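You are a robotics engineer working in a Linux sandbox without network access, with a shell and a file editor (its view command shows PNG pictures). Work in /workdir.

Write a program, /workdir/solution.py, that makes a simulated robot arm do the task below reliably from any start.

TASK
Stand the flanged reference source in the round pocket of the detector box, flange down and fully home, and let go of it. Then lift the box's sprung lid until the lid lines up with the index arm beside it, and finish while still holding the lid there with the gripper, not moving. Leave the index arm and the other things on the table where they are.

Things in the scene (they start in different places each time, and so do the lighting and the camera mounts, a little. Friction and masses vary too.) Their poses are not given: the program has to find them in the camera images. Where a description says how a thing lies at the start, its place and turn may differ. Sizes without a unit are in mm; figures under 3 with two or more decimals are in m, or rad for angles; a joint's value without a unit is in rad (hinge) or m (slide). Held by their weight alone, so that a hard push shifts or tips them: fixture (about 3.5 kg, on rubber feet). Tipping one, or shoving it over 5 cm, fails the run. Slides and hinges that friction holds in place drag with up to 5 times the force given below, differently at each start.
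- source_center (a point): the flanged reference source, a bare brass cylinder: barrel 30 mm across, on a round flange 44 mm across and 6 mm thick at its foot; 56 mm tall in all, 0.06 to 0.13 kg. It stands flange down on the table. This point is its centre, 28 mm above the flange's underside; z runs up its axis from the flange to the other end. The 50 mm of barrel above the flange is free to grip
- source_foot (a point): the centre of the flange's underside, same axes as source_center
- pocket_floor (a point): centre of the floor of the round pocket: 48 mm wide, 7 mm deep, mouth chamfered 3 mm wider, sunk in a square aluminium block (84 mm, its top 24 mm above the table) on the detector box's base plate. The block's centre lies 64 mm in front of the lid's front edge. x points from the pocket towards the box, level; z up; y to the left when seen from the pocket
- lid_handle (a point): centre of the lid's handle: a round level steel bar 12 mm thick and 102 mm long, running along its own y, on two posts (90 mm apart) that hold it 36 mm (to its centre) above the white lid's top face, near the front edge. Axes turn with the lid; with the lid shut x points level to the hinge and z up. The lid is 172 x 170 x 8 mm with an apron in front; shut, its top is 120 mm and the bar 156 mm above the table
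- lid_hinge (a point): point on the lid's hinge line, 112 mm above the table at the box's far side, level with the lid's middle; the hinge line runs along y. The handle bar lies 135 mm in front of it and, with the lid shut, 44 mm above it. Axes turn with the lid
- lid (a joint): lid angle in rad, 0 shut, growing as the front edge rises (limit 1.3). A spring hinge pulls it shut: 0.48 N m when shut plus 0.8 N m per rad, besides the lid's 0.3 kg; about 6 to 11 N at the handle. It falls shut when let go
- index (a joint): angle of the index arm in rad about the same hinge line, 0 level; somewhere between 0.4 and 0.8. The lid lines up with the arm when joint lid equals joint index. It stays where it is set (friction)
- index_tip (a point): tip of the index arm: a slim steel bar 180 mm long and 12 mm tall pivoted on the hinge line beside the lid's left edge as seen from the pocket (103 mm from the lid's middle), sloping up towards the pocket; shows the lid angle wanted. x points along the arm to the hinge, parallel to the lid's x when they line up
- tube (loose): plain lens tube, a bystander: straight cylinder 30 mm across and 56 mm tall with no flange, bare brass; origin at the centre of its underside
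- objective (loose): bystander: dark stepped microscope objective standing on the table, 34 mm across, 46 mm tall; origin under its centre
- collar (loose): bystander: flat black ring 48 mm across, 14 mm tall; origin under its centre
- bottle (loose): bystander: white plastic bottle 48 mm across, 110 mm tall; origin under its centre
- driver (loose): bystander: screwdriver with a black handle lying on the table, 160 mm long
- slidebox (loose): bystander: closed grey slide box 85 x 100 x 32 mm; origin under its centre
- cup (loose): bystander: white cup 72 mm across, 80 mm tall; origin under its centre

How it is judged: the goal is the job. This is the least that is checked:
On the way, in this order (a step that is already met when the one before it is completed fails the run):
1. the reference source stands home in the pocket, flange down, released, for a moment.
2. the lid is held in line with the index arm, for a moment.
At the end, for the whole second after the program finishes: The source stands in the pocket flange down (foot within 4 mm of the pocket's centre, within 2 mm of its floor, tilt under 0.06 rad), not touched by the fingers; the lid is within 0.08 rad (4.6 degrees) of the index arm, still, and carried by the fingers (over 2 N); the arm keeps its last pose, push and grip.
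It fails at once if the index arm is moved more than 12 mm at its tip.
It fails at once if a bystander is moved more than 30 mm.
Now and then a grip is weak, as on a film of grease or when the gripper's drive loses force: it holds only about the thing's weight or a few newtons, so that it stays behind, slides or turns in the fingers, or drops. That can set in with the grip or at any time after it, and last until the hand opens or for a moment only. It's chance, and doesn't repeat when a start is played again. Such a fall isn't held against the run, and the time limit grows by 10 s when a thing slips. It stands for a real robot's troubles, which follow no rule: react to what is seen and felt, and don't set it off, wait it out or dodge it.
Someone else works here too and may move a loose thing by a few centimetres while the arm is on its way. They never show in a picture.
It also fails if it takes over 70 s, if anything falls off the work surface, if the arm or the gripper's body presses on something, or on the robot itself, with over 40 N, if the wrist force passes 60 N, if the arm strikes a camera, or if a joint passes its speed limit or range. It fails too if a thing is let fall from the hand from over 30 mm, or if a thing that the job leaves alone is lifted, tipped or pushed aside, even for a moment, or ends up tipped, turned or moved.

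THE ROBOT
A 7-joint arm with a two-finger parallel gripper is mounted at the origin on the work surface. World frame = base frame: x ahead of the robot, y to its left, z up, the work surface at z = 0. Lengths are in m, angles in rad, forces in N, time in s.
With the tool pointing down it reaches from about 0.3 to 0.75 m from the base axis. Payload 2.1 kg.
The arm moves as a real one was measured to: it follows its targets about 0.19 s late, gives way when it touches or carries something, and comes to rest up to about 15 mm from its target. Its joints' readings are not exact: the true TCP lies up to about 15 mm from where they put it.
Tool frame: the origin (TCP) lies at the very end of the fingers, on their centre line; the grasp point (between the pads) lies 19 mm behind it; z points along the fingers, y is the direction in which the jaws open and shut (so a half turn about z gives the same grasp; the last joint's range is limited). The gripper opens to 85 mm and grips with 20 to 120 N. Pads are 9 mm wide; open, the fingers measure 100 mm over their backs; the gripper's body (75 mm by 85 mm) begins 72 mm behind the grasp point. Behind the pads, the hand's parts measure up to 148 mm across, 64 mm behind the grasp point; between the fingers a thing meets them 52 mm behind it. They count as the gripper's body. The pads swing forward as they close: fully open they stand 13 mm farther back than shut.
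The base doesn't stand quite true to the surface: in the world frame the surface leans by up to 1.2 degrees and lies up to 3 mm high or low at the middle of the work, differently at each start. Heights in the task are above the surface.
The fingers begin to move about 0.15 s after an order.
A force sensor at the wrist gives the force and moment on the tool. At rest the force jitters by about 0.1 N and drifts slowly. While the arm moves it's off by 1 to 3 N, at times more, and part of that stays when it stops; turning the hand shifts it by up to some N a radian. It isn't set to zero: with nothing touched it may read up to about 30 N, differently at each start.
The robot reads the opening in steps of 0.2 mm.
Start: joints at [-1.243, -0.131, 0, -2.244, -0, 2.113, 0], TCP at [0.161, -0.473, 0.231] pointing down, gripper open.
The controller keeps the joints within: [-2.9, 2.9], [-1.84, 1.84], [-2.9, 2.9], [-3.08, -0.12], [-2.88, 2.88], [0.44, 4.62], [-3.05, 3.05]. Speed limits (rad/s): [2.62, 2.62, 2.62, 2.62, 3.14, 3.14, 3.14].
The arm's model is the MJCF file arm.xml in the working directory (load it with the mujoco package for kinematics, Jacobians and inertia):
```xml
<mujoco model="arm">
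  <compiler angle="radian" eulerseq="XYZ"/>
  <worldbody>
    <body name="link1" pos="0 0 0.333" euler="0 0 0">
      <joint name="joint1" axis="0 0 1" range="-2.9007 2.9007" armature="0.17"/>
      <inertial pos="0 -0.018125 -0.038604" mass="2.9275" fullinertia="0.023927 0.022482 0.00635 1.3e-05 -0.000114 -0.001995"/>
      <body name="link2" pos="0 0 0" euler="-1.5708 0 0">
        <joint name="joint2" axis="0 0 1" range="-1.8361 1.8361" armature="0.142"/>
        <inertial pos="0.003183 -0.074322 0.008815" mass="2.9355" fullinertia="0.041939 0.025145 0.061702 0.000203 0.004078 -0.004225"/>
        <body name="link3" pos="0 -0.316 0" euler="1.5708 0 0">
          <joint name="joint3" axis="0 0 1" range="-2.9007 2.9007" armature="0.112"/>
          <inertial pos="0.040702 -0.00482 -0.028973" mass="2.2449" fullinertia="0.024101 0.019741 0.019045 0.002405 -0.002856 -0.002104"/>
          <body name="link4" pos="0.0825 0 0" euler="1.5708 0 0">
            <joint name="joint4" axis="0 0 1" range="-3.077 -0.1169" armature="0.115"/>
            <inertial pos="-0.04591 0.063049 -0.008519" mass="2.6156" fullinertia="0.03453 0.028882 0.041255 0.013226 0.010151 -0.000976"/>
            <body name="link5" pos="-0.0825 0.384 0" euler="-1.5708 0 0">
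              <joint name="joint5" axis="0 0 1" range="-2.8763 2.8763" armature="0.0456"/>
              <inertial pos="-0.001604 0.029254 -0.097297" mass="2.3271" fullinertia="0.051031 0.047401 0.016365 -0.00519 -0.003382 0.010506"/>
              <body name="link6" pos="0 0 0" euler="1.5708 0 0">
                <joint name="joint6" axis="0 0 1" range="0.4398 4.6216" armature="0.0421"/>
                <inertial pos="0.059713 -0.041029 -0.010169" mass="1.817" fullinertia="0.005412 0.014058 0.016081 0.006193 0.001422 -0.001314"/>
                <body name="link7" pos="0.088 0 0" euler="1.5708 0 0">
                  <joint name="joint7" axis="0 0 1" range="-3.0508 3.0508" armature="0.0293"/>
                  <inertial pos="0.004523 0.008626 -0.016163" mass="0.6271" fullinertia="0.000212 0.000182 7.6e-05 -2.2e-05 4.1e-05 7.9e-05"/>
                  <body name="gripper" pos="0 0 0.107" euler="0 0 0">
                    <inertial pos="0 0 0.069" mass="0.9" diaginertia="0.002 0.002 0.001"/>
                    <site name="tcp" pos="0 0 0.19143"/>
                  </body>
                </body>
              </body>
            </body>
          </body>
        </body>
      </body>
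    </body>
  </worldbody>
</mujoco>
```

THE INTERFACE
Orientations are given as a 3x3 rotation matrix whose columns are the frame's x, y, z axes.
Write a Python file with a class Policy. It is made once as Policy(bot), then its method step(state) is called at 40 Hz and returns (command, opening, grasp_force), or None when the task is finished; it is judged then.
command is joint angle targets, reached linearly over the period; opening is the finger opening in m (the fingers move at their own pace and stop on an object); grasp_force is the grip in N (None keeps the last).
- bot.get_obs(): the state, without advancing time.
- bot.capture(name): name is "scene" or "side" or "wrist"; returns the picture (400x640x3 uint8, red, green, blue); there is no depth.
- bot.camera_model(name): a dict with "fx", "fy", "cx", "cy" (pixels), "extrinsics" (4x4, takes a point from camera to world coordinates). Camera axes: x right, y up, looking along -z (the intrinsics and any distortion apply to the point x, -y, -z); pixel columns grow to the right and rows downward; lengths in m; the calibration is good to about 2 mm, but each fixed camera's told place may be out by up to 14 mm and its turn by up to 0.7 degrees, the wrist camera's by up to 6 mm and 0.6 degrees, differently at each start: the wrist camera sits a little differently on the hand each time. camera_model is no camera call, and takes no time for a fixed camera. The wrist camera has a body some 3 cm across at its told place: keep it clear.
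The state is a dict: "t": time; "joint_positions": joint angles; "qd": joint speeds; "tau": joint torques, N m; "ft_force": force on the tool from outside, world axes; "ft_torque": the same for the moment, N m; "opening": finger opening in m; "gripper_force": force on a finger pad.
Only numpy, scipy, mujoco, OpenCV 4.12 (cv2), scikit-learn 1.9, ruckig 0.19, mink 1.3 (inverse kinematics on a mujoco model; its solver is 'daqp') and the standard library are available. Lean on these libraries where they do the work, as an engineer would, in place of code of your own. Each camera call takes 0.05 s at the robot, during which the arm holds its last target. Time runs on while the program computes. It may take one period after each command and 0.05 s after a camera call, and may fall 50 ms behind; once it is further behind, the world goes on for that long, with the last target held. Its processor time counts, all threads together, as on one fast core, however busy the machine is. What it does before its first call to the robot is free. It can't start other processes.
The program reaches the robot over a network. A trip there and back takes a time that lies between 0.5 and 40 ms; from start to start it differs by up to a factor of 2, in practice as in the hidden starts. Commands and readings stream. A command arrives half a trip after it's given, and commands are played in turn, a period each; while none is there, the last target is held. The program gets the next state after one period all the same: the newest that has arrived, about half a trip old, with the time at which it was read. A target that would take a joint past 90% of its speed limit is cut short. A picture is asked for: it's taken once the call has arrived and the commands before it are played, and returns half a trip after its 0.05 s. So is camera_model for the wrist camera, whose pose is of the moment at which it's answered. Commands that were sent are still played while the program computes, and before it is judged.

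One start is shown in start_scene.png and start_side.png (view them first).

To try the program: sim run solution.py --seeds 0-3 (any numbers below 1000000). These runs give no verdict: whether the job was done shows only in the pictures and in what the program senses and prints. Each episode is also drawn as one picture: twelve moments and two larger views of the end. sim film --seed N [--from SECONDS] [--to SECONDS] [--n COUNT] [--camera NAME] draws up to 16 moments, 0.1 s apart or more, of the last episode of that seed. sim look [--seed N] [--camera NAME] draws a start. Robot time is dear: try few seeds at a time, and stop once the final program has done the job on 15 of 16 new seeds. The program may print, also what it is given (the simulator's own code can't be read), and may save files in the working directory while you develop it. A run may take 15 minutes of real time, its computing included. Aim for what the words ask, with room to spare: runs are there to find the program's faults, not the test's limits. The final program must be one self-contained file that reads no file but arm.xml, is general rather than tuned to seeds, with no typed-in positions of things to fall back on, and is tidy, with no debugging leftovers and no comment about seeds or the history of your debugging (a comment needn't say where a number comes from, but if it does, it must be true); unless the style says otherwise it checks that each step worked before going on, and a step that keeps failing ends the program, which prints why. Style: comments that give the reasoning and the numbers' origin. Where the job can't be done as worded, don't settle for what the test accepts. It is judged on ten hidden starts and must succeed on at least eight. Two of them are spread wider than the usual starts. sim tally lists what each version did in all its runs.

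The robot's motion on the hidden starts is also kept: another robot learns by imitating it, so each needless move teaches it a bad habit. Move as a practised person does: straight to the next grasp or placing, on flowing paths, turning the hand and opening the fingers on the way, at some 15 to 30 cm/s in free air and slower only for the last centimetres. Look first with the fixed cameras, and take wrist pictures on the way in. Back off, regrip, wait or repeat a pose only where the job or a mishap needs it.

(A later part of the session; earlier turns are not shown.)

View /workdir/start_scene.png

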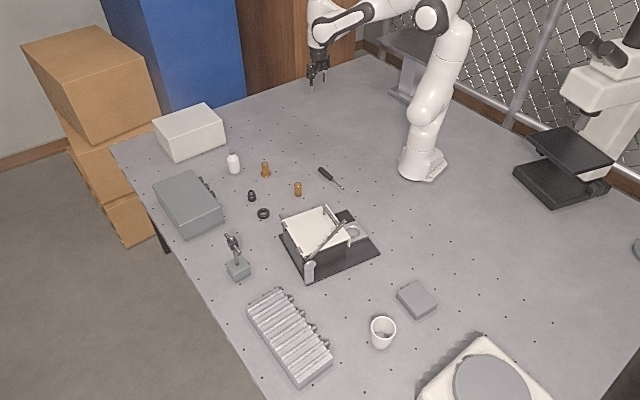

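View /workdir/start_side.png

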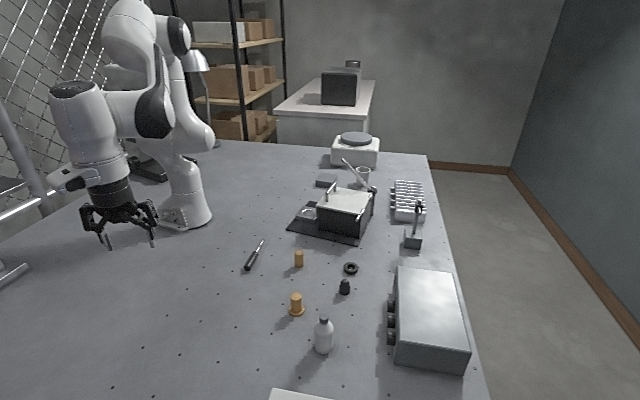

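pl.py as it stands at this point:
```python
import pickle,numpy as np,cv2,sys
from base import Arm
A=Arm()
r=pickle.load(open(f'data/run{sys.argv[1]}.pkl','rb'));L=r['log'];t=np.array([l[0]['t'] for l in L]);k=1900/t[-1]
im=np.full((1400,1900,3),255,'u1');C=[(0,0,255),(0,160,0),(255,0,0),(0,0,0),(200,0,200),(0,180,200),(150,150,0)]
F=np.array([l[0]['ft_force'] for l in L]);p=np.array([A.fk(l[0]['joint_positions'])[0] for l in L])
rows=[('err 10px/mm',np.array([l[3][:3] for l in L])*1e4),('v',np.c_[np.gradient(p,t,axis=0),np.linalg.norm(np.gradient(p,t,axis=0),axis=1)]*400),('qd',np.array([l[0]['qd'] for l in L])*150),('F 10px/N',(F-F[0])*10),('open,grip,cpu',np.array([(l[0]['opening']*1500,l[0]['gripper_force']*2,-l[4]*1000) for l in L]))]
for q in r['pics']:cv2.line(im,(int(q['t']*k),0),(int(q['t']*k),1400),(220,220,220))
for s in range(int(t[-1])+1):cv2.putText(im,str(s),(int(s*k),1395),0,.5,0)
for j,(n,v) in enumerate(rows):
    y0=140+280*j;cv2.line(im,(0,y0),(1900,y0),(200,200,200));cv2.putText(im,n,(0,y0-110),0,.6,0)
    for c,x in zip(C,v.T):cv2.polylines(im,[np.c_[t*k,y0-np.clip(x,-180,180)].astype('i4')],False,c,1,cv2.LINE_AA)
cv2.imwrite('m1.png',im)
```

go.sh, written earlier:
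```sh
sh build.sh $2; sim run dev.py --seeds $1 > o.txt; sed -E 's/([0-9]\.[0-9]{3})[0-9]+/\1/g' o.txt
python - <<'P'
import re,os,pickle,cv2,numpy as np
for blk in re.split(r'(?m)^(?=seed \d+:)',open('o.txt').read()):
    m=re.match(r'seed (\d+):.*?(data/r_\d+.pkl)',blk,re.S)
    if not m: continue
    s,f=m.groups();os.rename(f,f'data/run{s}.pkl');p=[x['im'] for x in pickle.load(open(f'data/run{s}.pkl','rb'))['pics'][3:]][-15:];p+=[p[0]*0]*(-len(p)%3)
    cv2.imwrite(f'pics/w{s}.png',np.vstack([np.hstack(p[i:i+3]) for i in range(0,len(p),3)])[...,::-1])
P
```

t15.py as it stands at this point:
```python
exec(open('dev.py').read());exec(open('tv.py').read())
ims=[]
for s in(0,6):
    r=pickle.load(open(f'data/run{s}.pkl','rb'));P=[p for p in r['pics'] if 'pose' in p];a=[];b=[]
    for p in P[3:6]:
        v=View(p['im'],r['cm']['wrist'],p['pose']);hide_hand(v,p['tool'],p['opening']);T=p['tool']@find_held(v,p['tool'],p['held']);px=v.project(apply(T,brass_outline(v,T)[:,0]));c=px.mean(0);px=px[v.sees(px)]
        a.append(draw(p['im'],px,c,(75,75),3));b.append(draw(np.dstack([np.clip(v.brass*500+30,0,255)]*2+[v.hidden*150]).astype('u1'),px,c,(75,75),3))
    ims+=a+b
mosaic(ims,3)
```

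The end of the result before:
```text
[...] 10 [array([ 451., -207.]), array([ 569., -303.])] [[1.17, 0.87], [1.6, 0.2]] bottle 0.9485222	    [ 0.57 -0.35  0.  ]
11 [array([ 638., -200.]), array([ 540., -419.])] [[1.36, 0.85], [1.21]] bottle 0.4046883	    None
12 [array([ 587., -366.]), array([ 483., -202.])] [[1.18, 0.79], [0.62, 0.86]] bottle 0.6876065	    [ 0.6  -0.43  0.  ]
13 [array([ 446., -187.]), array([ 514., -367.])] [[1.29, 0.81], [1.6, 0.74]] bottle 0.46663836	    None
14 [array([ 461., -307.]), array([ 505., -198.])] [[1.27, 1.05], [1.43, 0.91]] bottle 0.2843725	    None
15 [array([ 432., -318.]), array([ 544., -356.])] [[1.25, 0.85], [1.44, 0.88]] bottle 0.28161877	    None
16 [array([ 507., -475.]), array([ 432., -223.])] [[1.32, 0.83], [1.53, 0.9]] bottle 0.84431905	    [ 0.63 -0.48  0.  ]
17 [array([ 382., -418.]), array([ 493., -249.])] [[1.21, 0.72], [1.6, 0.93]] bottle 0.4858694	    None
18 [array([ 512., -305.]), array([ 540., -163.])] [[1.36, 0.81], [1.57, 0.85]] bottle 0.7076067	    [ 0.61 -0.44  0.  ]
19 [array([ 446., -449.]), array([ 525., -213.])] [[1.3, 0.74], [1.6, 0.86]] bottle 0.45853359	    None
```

```bash
cd /workdir; sh go.sh 5,11,12,19
```

```text
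seed 5: stopped at 2.11 s: the program stopped with an error, or used up its computing time (2.11 s, 0.14 s of it while the program computed)
  peaks (forces smoothed over 0.04 s; joint_speed as a share of its limit): {'wrist_N': 1.31, 'joint_speed': 0.2}
  printed:
    Traceback (most recent call last):
      File "/workdir/dev.py", line 1315, in step
        t=time.process_time();r=super().step(st)
                                ~~~~~~~~~~~~^^^^
      File "/workdir/dev.py", line 835, in step
        next(self.script)
        ~~~~^^^^^^^^^^^^^
      File "/workdir/dev.py", line 851, in job
        yield from self.place_source()
      File "/workdir/dev.py", line 1071, in place_source
        yield from self.pick()
      File "/workdir/dev.py", line 1094, in pick
        moved = self.see_source()
      File "/workdir/dev.py", line 975, in see_source
        view, _ = self.look()
                  ~~~~~~~~~^^
      File "/workdir/dev.py", line 1313, in look
        v,t=super().look();s.bot.pics[-1].update(pose=v.pose.copy(),tool=t,opening=s.state['opening'],box=s.box.copy(),held=getattr(s,'held',None),w=s.held_width);return v,t
                                                                                                                                                     ^^^^^^^^^^^^
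    AttributeError: 'Policy' object has no attribute 'held_width'
    bottle 0.531
seed 11: stopped at 2.41 s: the program stopped with an error, or used up its computing time (2.41 s, 0.13 s of it while the program computed)
  peaks (forces smoothed over 0.04 s; joint_speed as a share of its limit): {'wrist_N': 1.31, 'joint_speed': 0.26}
  printed:
    Traceback (most recent call last):
      File "/workdir/dev.py", line 1315, in step
        t=time.process_time();r=super().step(st)
                                ~~~~~~~~~~~~^^^^
      File "/workdir/dev.py", line 835, in step
        next(self.script)
        ~~~~^^^^^^^^^^^^^
      File "/workdir/dev.py", line 851, in job
        yield from self.place_source()
      File "/workdir/dev.py", line 1071, in place_source
        yield from self.pick()
      File "/workdir/dev.py", line 1094, in pick
        moved = self.see_source()
      File "/workdir/dev.py", line 975, in see_source
        view, _ = self.look()
                  ~~~~~~~~~^^
      File "/workdir/dev.py", line 1313, in look
        v,t=super().look();s.bot.pics[-1].update(pose=v.pose.copy(),tool=t,opening=s.state['opening'],box=s.box.copy(),held=getattr(s,'held',None),w=s.held_width);return v,t
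                                                                                                                                                     ^^^^^^^^^^^^
    AttributeError: 'Policy' object has no attribute 'held_width'
    bottle 0.404
seed 12: stopped at 2.03 s: the program stopped with an error, or used up its computing time (2.03 s, 0.14 s of it while the program computed)
  peaks (forces smoothed over 0.04 s; joint_speed as a share of its limit): {'wrist_N': 1.31, 'joint_speed': 0.28}
  printed:
    Traceback (most recent call last):
      File "/workdir/dev.py", line 1315, in step
        t=time.process_time();r=super().step(st)
                                ~~~~~~~~~~~~^^^^
      File "/workdir/dev.py", line 835, in step
        next(self.script)
        ~~~~^^^^^^^^^^^^^
      File "/workdir/dev.py", line 851, in job
        yield from self.place_source()
      File "/workdir/dev.py", line 1071, in place_source
        yield from self.pick()
      File "/workdir/dev.py", line 1094, in pick
        moved = self.see_source()
      File "/workdir/dev.py", line 975, in see_source
        view, _ = self.look()
                  ~~~~~~~~~^^
      File "/workdir/dev.py", line 1313, in look
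        v,t=super().look();s.bot.pics[-1].update(pose=v.pose.copy(),tool=t,opening=s.state['opening'],box=s.box.copy(),held=getattr(s,'held',None),w=s.held_width);return v,t
                                                                                                                                                     ^^^^^^^^^^^^
    AttributeError: 'Policy' object has no attribute 'held_width'
    bottle 0.687
seed 19: stopped at 1.51 s: the program stopped with an error, or used up its computing time (1.51 s, 0.14 s of it while the program computed)
  peaks (forces smoothed over 0.04 s; joint_speed as a share of its limit): {'wrist_N': 1.28, 'joint_speed': 0.2}
  printed:
    Traceback (most recent call last):
      File "/workdir/dev.py", line 1315, in step
        t=time.process_time();r=super().step(st)
                                ~~~~~~~~~~~~^^^^
      File "/workdir/dev.py", line 835, in step
        next(self.script)
        ~~~~^^^^^^^^^^^^^
      File "/workdir/dev.py", line 851, in job
        yield from self.place_source()
      File "/workdir/dev.py", line 1071, in place_source
        yield from self.pick()
      File "/workdir/dev.py", line 1094, in pick
        moved = self.see_source()
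      File "/workdir/dev.py", line 975, in see_source
        view, _ = self.look()
                  ~~~~~~~~~^^
      File "/workdir/dev.py", line 1313, in look
        v,t=super().look();s.bot.pics[-1].update(pose=v.pose.copy(),tool=t,opening=s.state['opening'],box=s.box.copy(),held=getattr(s,'held',None),w=s.held_width);return v,t
                                                                                                                                                     ^^^^^^^^^^^^
    AttributeError: 'Policy' object has no attribute 'held_width'
    bottle 0.458
seed 5 drawn, picture: /workdir/pics/film_32_5.png
seed 11 drawn, picture: /workdir/pics/film_32_11.png
seed 12 drawn, picture: /workdir/pics/film_32_12.png
seed 19 drawn, picture: /workdir/pics/film_32_19.png
4 run
```

```bash
cd /workdir; sed -i 's/s.held_width/s.gripped_width/' parts/z_rec.py; wc -l parts/*; sh go.sh 5; grep -q Done o.txt && sh go.sh 11,12,19
```

```text
   48 parts/a_head.py
  155 parts/b_view.py
  382 parts/c_percept.py
  158 parts/d_motion.py
  554 parts/e_policy.py
   22 parts/z_rec.py
 1319 total
seed 5: ran (13.01 s, 0.13 s of it while the program computed)
  peaks (forces smoothed over 0.04 s; joint_speed as a share of its limit): {'wrist_N': 7.99, 'joint_speed': 0.43}
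  printed:
    bottle 0.531
    src [ 562.9 -235.2   -1.6   -0.    -0.3    0. ] (0.983, 60) (0.514, 70)
      stage 0 0.015 2.091
    src [ 564.5 -234.2   -0.5    0.3   -0.4   -0. ] (1.0, 62) (0.414, 70)
      stage 1 0.001 2.533
    src [ 565.6 -232.9   -0.5    0.4   -0.4   -0. ] (1.0, 66) (0.414, 70)
      stage 2 0.001 3.0
    closed 3.425 0.028 50.527 [-0.6  0.1  1.   2.2 -1.1 -3.6]
    held [   0.1   -0.2   21.5 -179.6    0.2  -13.6] (0.923, 52)
    box 5.33 [425.   51.1   5.    0.1   0.1  -6.8] (0.955, 159) [-11.8 -90.2  96.6] [ 2.3 -1.3 -1.4]
    held [  1.3   0.3  22.  179.9   0.5 -13.6] (0.884, 52)
    box 5.9 [426.7  54.7   5.    0.7   0.4  -6.8] (1.0, 141) [-3.8 -3.4 72.3] [ 1.7 -0.1 -2.3]
    touch 6.425 -1.178 [-0.5  0.   6.7] 0.229
    held [  -0.1   -0.4   21.4 -179.1   -0.2  -13.6] (0.826, 52)
    box 6.49 [426.8  55.5   4.6   0.9   0.6  -6.7] (0.951, 143) [-1.8  0.5 42.1] [ 0.7 -0.6  0.2]
    seated? [-1.2  0.6 20.3 -0.  -0.4 13.4]
    box 7.88 [424.7  51.4   6.1   0.    0.   -6.3] (0.972, 290) [ 39.2  -1.  195. ] [ 1.3  1.  -0.8]
    index 0.406 0.986
      in pocket (0.964, 56)
    seated? [-2.7  0.3 16.9 -0.2 -0.2  0. ]
    box 8.17 [426.   53.2   5.9   0.2  -0.5  -7. ] (0.967, 279) [ 59.4  -3.  192.9] [ 5.2 -0.   1.9]
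    index 0.402 0.950
      in pocket (0.946, 56)
    seated? [-2.9  0.2 17.  -0.2  0.6 -0. ]
    box 8.48 [426.2  54.4   5.6   0.3  -0.6  -6.9] (0.978, 274) [ 80.2  -6.3 185.5] [ 2.2  2.4 -1. ]
    index 0.406 0.817
      in pocket (0.907, 54)
    seated? [-3.   0.4 17.1  0.   1.2 -0. ]
    closed 9.158 0.010 19.950 [ 0.5 -0.   1.3  1.3  0.5  0.4]
    lid [230.5  -0.1 112.2  -0.2  25.2  -0.1] (0.781, 110) 0.406 0.439
    lid [230.7  -1.2 111.    0.4  24.4   0.2] (0.945, 110) 0.406 0.425
    lid [230.7  -1.2 111.1   0.4  24.4   0.1] (0.945, 110) 0.406 0.425
    Done: source home, lid held at 0.425 rad, index arm at 0.406 rad.
    data/r_95303993.pkl
seed 5 drawn, picture: /workdir/pics/film_33_5.png
1 run
seed 11: ran (12.79 s, 0.11 s of it while the program computed)
  peaks (forces smoothed over 0.04 s; joint_speed as a share of its limit): {'wrist_N': 8.06, 'joint_speed': 0.44}
  printed:
    bottle 0.404
    src [ 651.4 -203.4   -3.1   -1.1   -0.5    0. ] (1.0, 70) (0.442, 70)
      stage 0 0.013 2.383
    src [ 646.6 -206.    -1.6   -0.9   -0.9    0. ] (1.0, 63) (0.442, 70)
      stage 1 0.005 2.825
    src [ 646.1 -205.2    1.6   -0.7   -0.9    0. ] (1.0, 68) (0.414, 70)
      stage 2 0.000 3.266
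    closed 3.666 0.029 18.649 [-0.6  0.8  0.7  3.6 -1.7  0.6]
    held [ -6.9   0.2  21.  179.6   1.2 -36.7] (0.92, 50)
    box 5.75 [444.   48.9  -0.2   0.2  -0.5 -15.2] (0.877, 196) [-10.9 -89.1  99.3] [ 0.3 -4.2 -1.8]
    held [ -6.6   0.   20.7 180.    1.  -36.7] (0.84, 50)
    box 6.31 [444.7  48.6   0.6   0.2  -0.7 -15.5] (0.988, 170) [ 5.3 -1.5 71.2] [ 1.3  1.5 -1.6]
    touch 6.808 -1.775 [-0.1  0.3  3.6] 0.263
    held [  -8.5    0.7   19.3 -179.9   -0.6  -36.7] (0.82, 50)
    box 6.88 [445.1  49.1   1.6   0.2  -0.7 -15.5] (0.974, 154) [ 5.4 -1.  39.7] [2.  0.2 0.9]
    seated? [-2.6 -1.4 20.7  0.4  1.  36.6]
    box 8.24 [447.9  48.2   2.6  -0.1  -2.  -17.2] (0.875, 297) [ 42.6  -4.4 193.4] [0.5 1.2 1.2]
    index 0.458 0.736
      in pocket (1.0, 56)
    seated? [ 2.4 -1.  16.7 -0.9 -1.5  0. ]
    box 8.55 [447.7  48.7   2.   -0.3  -2.2 -16.7] (0.792, 303) [ 61.2  -6.5 192.5] [ 4.3 -0.3  3. ]
    index 0.468 0.706
      in pocket (1.0, 54)
    seated? [ 2.2 -1.6 16.8 -0.8 -0.9  0. ]
    box 8.86 [446.5  47.3   0.3  -0.7  -2.1 -15.8] (0.927, 275) [ 79.7  -8.5 188.1] [2.2 1.9 0.3]
    index 0.454 0.760
      in pocket (1.0, 53)
    seated? [ 2.  -0.4 16.7  0.1 -0.3 -0. ]
    closed 9.583 0.009 38.592 [ 0.9  0.2  0.8  2.9 -0.8 -0.5]
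    lid [229.6  -0.8 112.5  -0.1  27.   -0. ] (0.954, 110) 0.454 0.471
    lid [229.6  -0.9 112.4  -0.1  27.1  -0. ] (0.954, 110) 0.454 0.472
    Done: source home, lid held at 0.472 rad, index arm at 0.454 rad.
    data/r_96233362.pkl
seed 12: ran (13.01 s, 0.12 s of it while the program computed)
  peaks (forces smoothed over 0.04 s; joint_speed as a share of its limit): {'wrist_N': 8.6, 'joint_speed': 0.44}
  printed:
    bottle 0.687
    src [ 593.8 -375.3    6.9   -1.4   -0.5    0. ] (0.940, 67) (0.442, 70)
      stage 0 0.010 2.008
    src [ 591.8 -374.4   14.6   -1.5   -0.5    0. ] (1.0, 62) (0.328, 70)
      stage 1 0.002 2.4
    src [ 593.  -373.3   14.9   -2.    -0.7    0. ] (0.970, 68) (0.271, 70)
      stage 2 0.001 2.791
    closed 3.216 0.028 50.997 [-1.1  1.6  1.9  3.1 -3.3 -2. ]
    held [ -0.5   0.2  21.3 177.4   1.3 -64.1] (0.901, 51)
    box 5.78 [404.9 130.6   2.5  -1.   -0.7 -10.9] (0.939, 197) [-13.5 -85.7  90.8] [ 1.3  1.4 -2.4]
    held [  0.5   0.1  22.  177.2   1.6 -64.1] (0.865, 52)
    box 6.34 [405.7 133.7   4.   -1.   -1.2 -10.6] (0.817, 159) [ 1.3 -4.5 70.7] [ 0.7  1.2 -2.9]
    touch 6.966 -1.102 [-0.9  0.3  7.6] 0.129
    held [  0.1   0.3  22.5 177.4   1.5 -64.1] (0.769, 52)
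    box 7.03 [405.4 134.5   3.4  -0.8  -1.3 -10.5] (0.929, 155) [ 2.5 -0.4 38.3] [-0.3 -0.1  1.5]
    seated? [ 1.4  0.  15.9  1.7 -0.3 63.8]
    box 8.39 [404.7 131.    4.5  -1.1  -1.2 -10.9] (0.962, 294) [ 38.7  -4.5 197.2] [ 1.   1.  -1.3]
    index 0.526 0.766
      in pocket (0.814, 54)
    seated? [ 1.6 -0.5 16.8 -0.7 -1.3 -0. ]
    box 8.7 [402.7 131.1   4.3  -1.3  -1.2 -10.1] (0.971, 284) [ 58.9  -6.7 194.9] [5.  0.4 1.5]
    index 0.528 0.722
      in pocket (0.888, 45)
    seated? [ 1.2 -0.7 16.8  0.9 -0.9 -0. ]
    box 9.04 [404.2 134.1   4.   -0.8  -1.4 -10.6] (0.952, 271) [ 79.4  -9.  185.6] [ 2.9  1.6 -0.6]
    index 0.530 0.588
      in pocket (0.75, 44)
    seated? [ 0.4 -0.8 16.8  1.  -0.  -0. ]
    closed 9.716 0.010 20.462 [-0.2  0.5  1.5  1.8  0.3  1.9]
    lid [229.5  -0.9 111.6  -0.1  31.3  -0.1] (0.954, 110) 0.528 0.546
    lid [229.4  -1.  111.5  -0.1  31.4  -0.1] (0.945, 110) 0.528 0.548
    Done: source home, lid held at 0.548 rad, index arm at 0.528 rad.
    data/r_96377088.pkl
seed 19: ran (13.12 s, 0.13 s of it while the program computed)
  peaks (forces smoothed over 0.04 s; joint_speed as a share of its limit): {'wrist_N': 8.4, 'joint_speed': 0.73}
  printed:
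    bottle 0.458
    src [ 446.9 -455.3    0.3   -0.2    0.2   -0. ] (0.94, 50) (0.482, 56)
      stage 0 0.006 1.491
    src [ 444.5 -455.7    3.1   -0.9   -0.3    0. ] (0.983, 62) (0.542, 70)
      stage 1 0.002 1.908
    src [ 447.4 -456.2   -0.5   -0.7   -0.7    0. ] (1.0, 68) (0.414, 70)
      stage 2 0.002 2.341
    closed 2.791 0.028 50.767 [-0.7  1.   0.9  1.8 -1.9 -2.2]
    held [ -0.2   0.5  21.1 179.8   0.2 -32. ] (0.943, 53)
    box 5.98 [383.2 260.5   5.6   1.3   0.2 -14.6] (0.841, 189) [-12.5 -90.4  94.1] [ 0.7  2.1 -2.7]
    held [  -0.2    0.4   21.1 -179.8    0.   -32. ] (0.905, 53)
    box 6.53 [383.2 259.9   5.7   0.9   0.4 -14.6] (0.861, 159) [-1.3  0.7 70.1] [ 0.5  0.2 -1.1]
    touch 7.125 -1.592 [-0.7 -0.2  2.7] 0.154
    held [ -0.2   0.8  21.2 180.   -0.  -32. ] (0.851, 54)
    box 7.19 [383.5 260.4   6.6   0.9   0.4 -14.7] (0.944, 145) [ 1.1  1.5 35.7] [-0.8 -0.6  2.6]
    seated? [ 1.5  0.9 14.5 -0.9 -0.  31.9]
    box 8.56 [384.4 260.1   9.2   1.1  -0.5 -15.6] (0.785, 294) [ 39.4  -6.6 192.1] [ 0.8  1.5 -1.1]
    index 0.490 0.642
      in pocket (0.944, 54)
    seated? [ 1.3  1.  16.9  0.4 -1.   0. ]
    box 8.84 [384.1 261.9   7.5   1.4  -1.4 -15.4] (0.809, 283) [ 62.  -12.  191.1] [4.9 1.1 1.7]
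    index 0.518 0.761
      in pocket (0.756, 41)
    seated? [ 0.3 -0.3 16.7  0.2  0.2 -0. ]
    box 9.16 [383.8 262.5   6.2   1.9  -1.2 -14.7] (0.791, 268) [ 81.4 -11.8 185.9] [ 1.7  2.  -1.1]
    index 0.510 0.685
      in pocket (0.854, 48)
    seated? [ 0.7  1.5 16.3  0.2 -0.4  0. ]
    closed 9.858 0.010 20.467 [0.1 0.4 1.5 2.2 1.  0.4]
    lid [230.2  -1.  111.8   0.4  29.5   0.2] (0.954, 110) 0.504 0.514
    lid [230.4  -1.  111.7   0.4  29.5   0.2] (0.963, 110) 0.504 0.514
    Done: source home, lid held at 0.514 rad, index arm at 0.504 rad.
    data/r_88549635.pkl
seed 11 drawn, picture: /workdir/pics/film_36_11.png
seed 12 drawn, picture: /workdir/pics/film_36_12.png
seed 19 drawn, picture: /workdir/pics/film_36_19.png
3 run
```

```bash
cd /workdir; cat > t16.py <<'E'
exec(open('dev.py').read());exec(open('tv.py').read())
ims=[]
for s in(11,5,12,19):
    r=pickle.load(open(f'data/run{s}.pkl','rb'));P=[p for p in r['pics'] if 'pose' in p]
    V=[View(p['im'],r['cm'][p['name']]) for p in r['pics'][:2]];measure_lid(V[1],find_box(V)[1],0);print(r['log'][-1][3]*1e3)
    if s>11:continue
    M2=np.linalg.inv(P[0]['tool'])@P[0]['pose'];print(P6(M2));v=View(r['pics'][2]['im'],r['cm']['wrist'],M2)
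    ims.append(draw(r['pics'][2]['im'],v.project(np.array([(x,y,z) for x in(-.0045,.0045) for y in(.0434,-.0434) for z in np.linspace(-.013,-.057,8)])),(290,290),(150,150),2))
    for k in(2,3,4,5):
        p=P[k];v=View(p['im'],r['cm']['wrist'],M2);ims.append(draw(p['im'],v.project(np.array([(0,y*p['opening']/2,z) for y in(1,-1) for z in(0,-.02,-.04)])),(285,250),(75,75),4))
    p=P[6];v=View(p['im'],r['cm']['wrist'],p['pose']);ims.append(draw(p['im'],[],v.project(apply(p['box'],UP*.03)),(50,50),6))
mosaic(ims,3)
E
python t16.py; python pl.py 11
```

View /workdir/m.png

View /workdir/m1.png

```text
lid [231.3    1.1  112.9   -0.33  -0.23   0.  ] (0.8909090909090909, 110) 0 -0.004077379482995685
[0.89 4.86 0.45 5.76 1.58 2.61]
[ -79.57  -11.98 -174.49  164.8     0.01  -90.24]
lid [231.17   0.42 112.8    0.16   0.15   0.  ] (0.9636363636363636, 110) 0 0.0026886245111966255
[ 0.11  4.56 -0.3   5.09 -2.81  3.58]
[ -70.33  -12.68 -174.84  164.8     0.01  -90.11]
lid [231.24   0.13 111.82  -0.22   0.13  -0.  ] (0.9181818181818182, 110) 0 0.002317100085640411
[0.06 5.64 0.39 6.13 0.7  3.42]
lid [231.75   0.2  112.16   0.25  -0.21  -0.01] (0.9727272727272728, 110) 0 -0.0036608636718231955
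[-0.35  3.    0.69  2.65  0.23  3.7 ]
```

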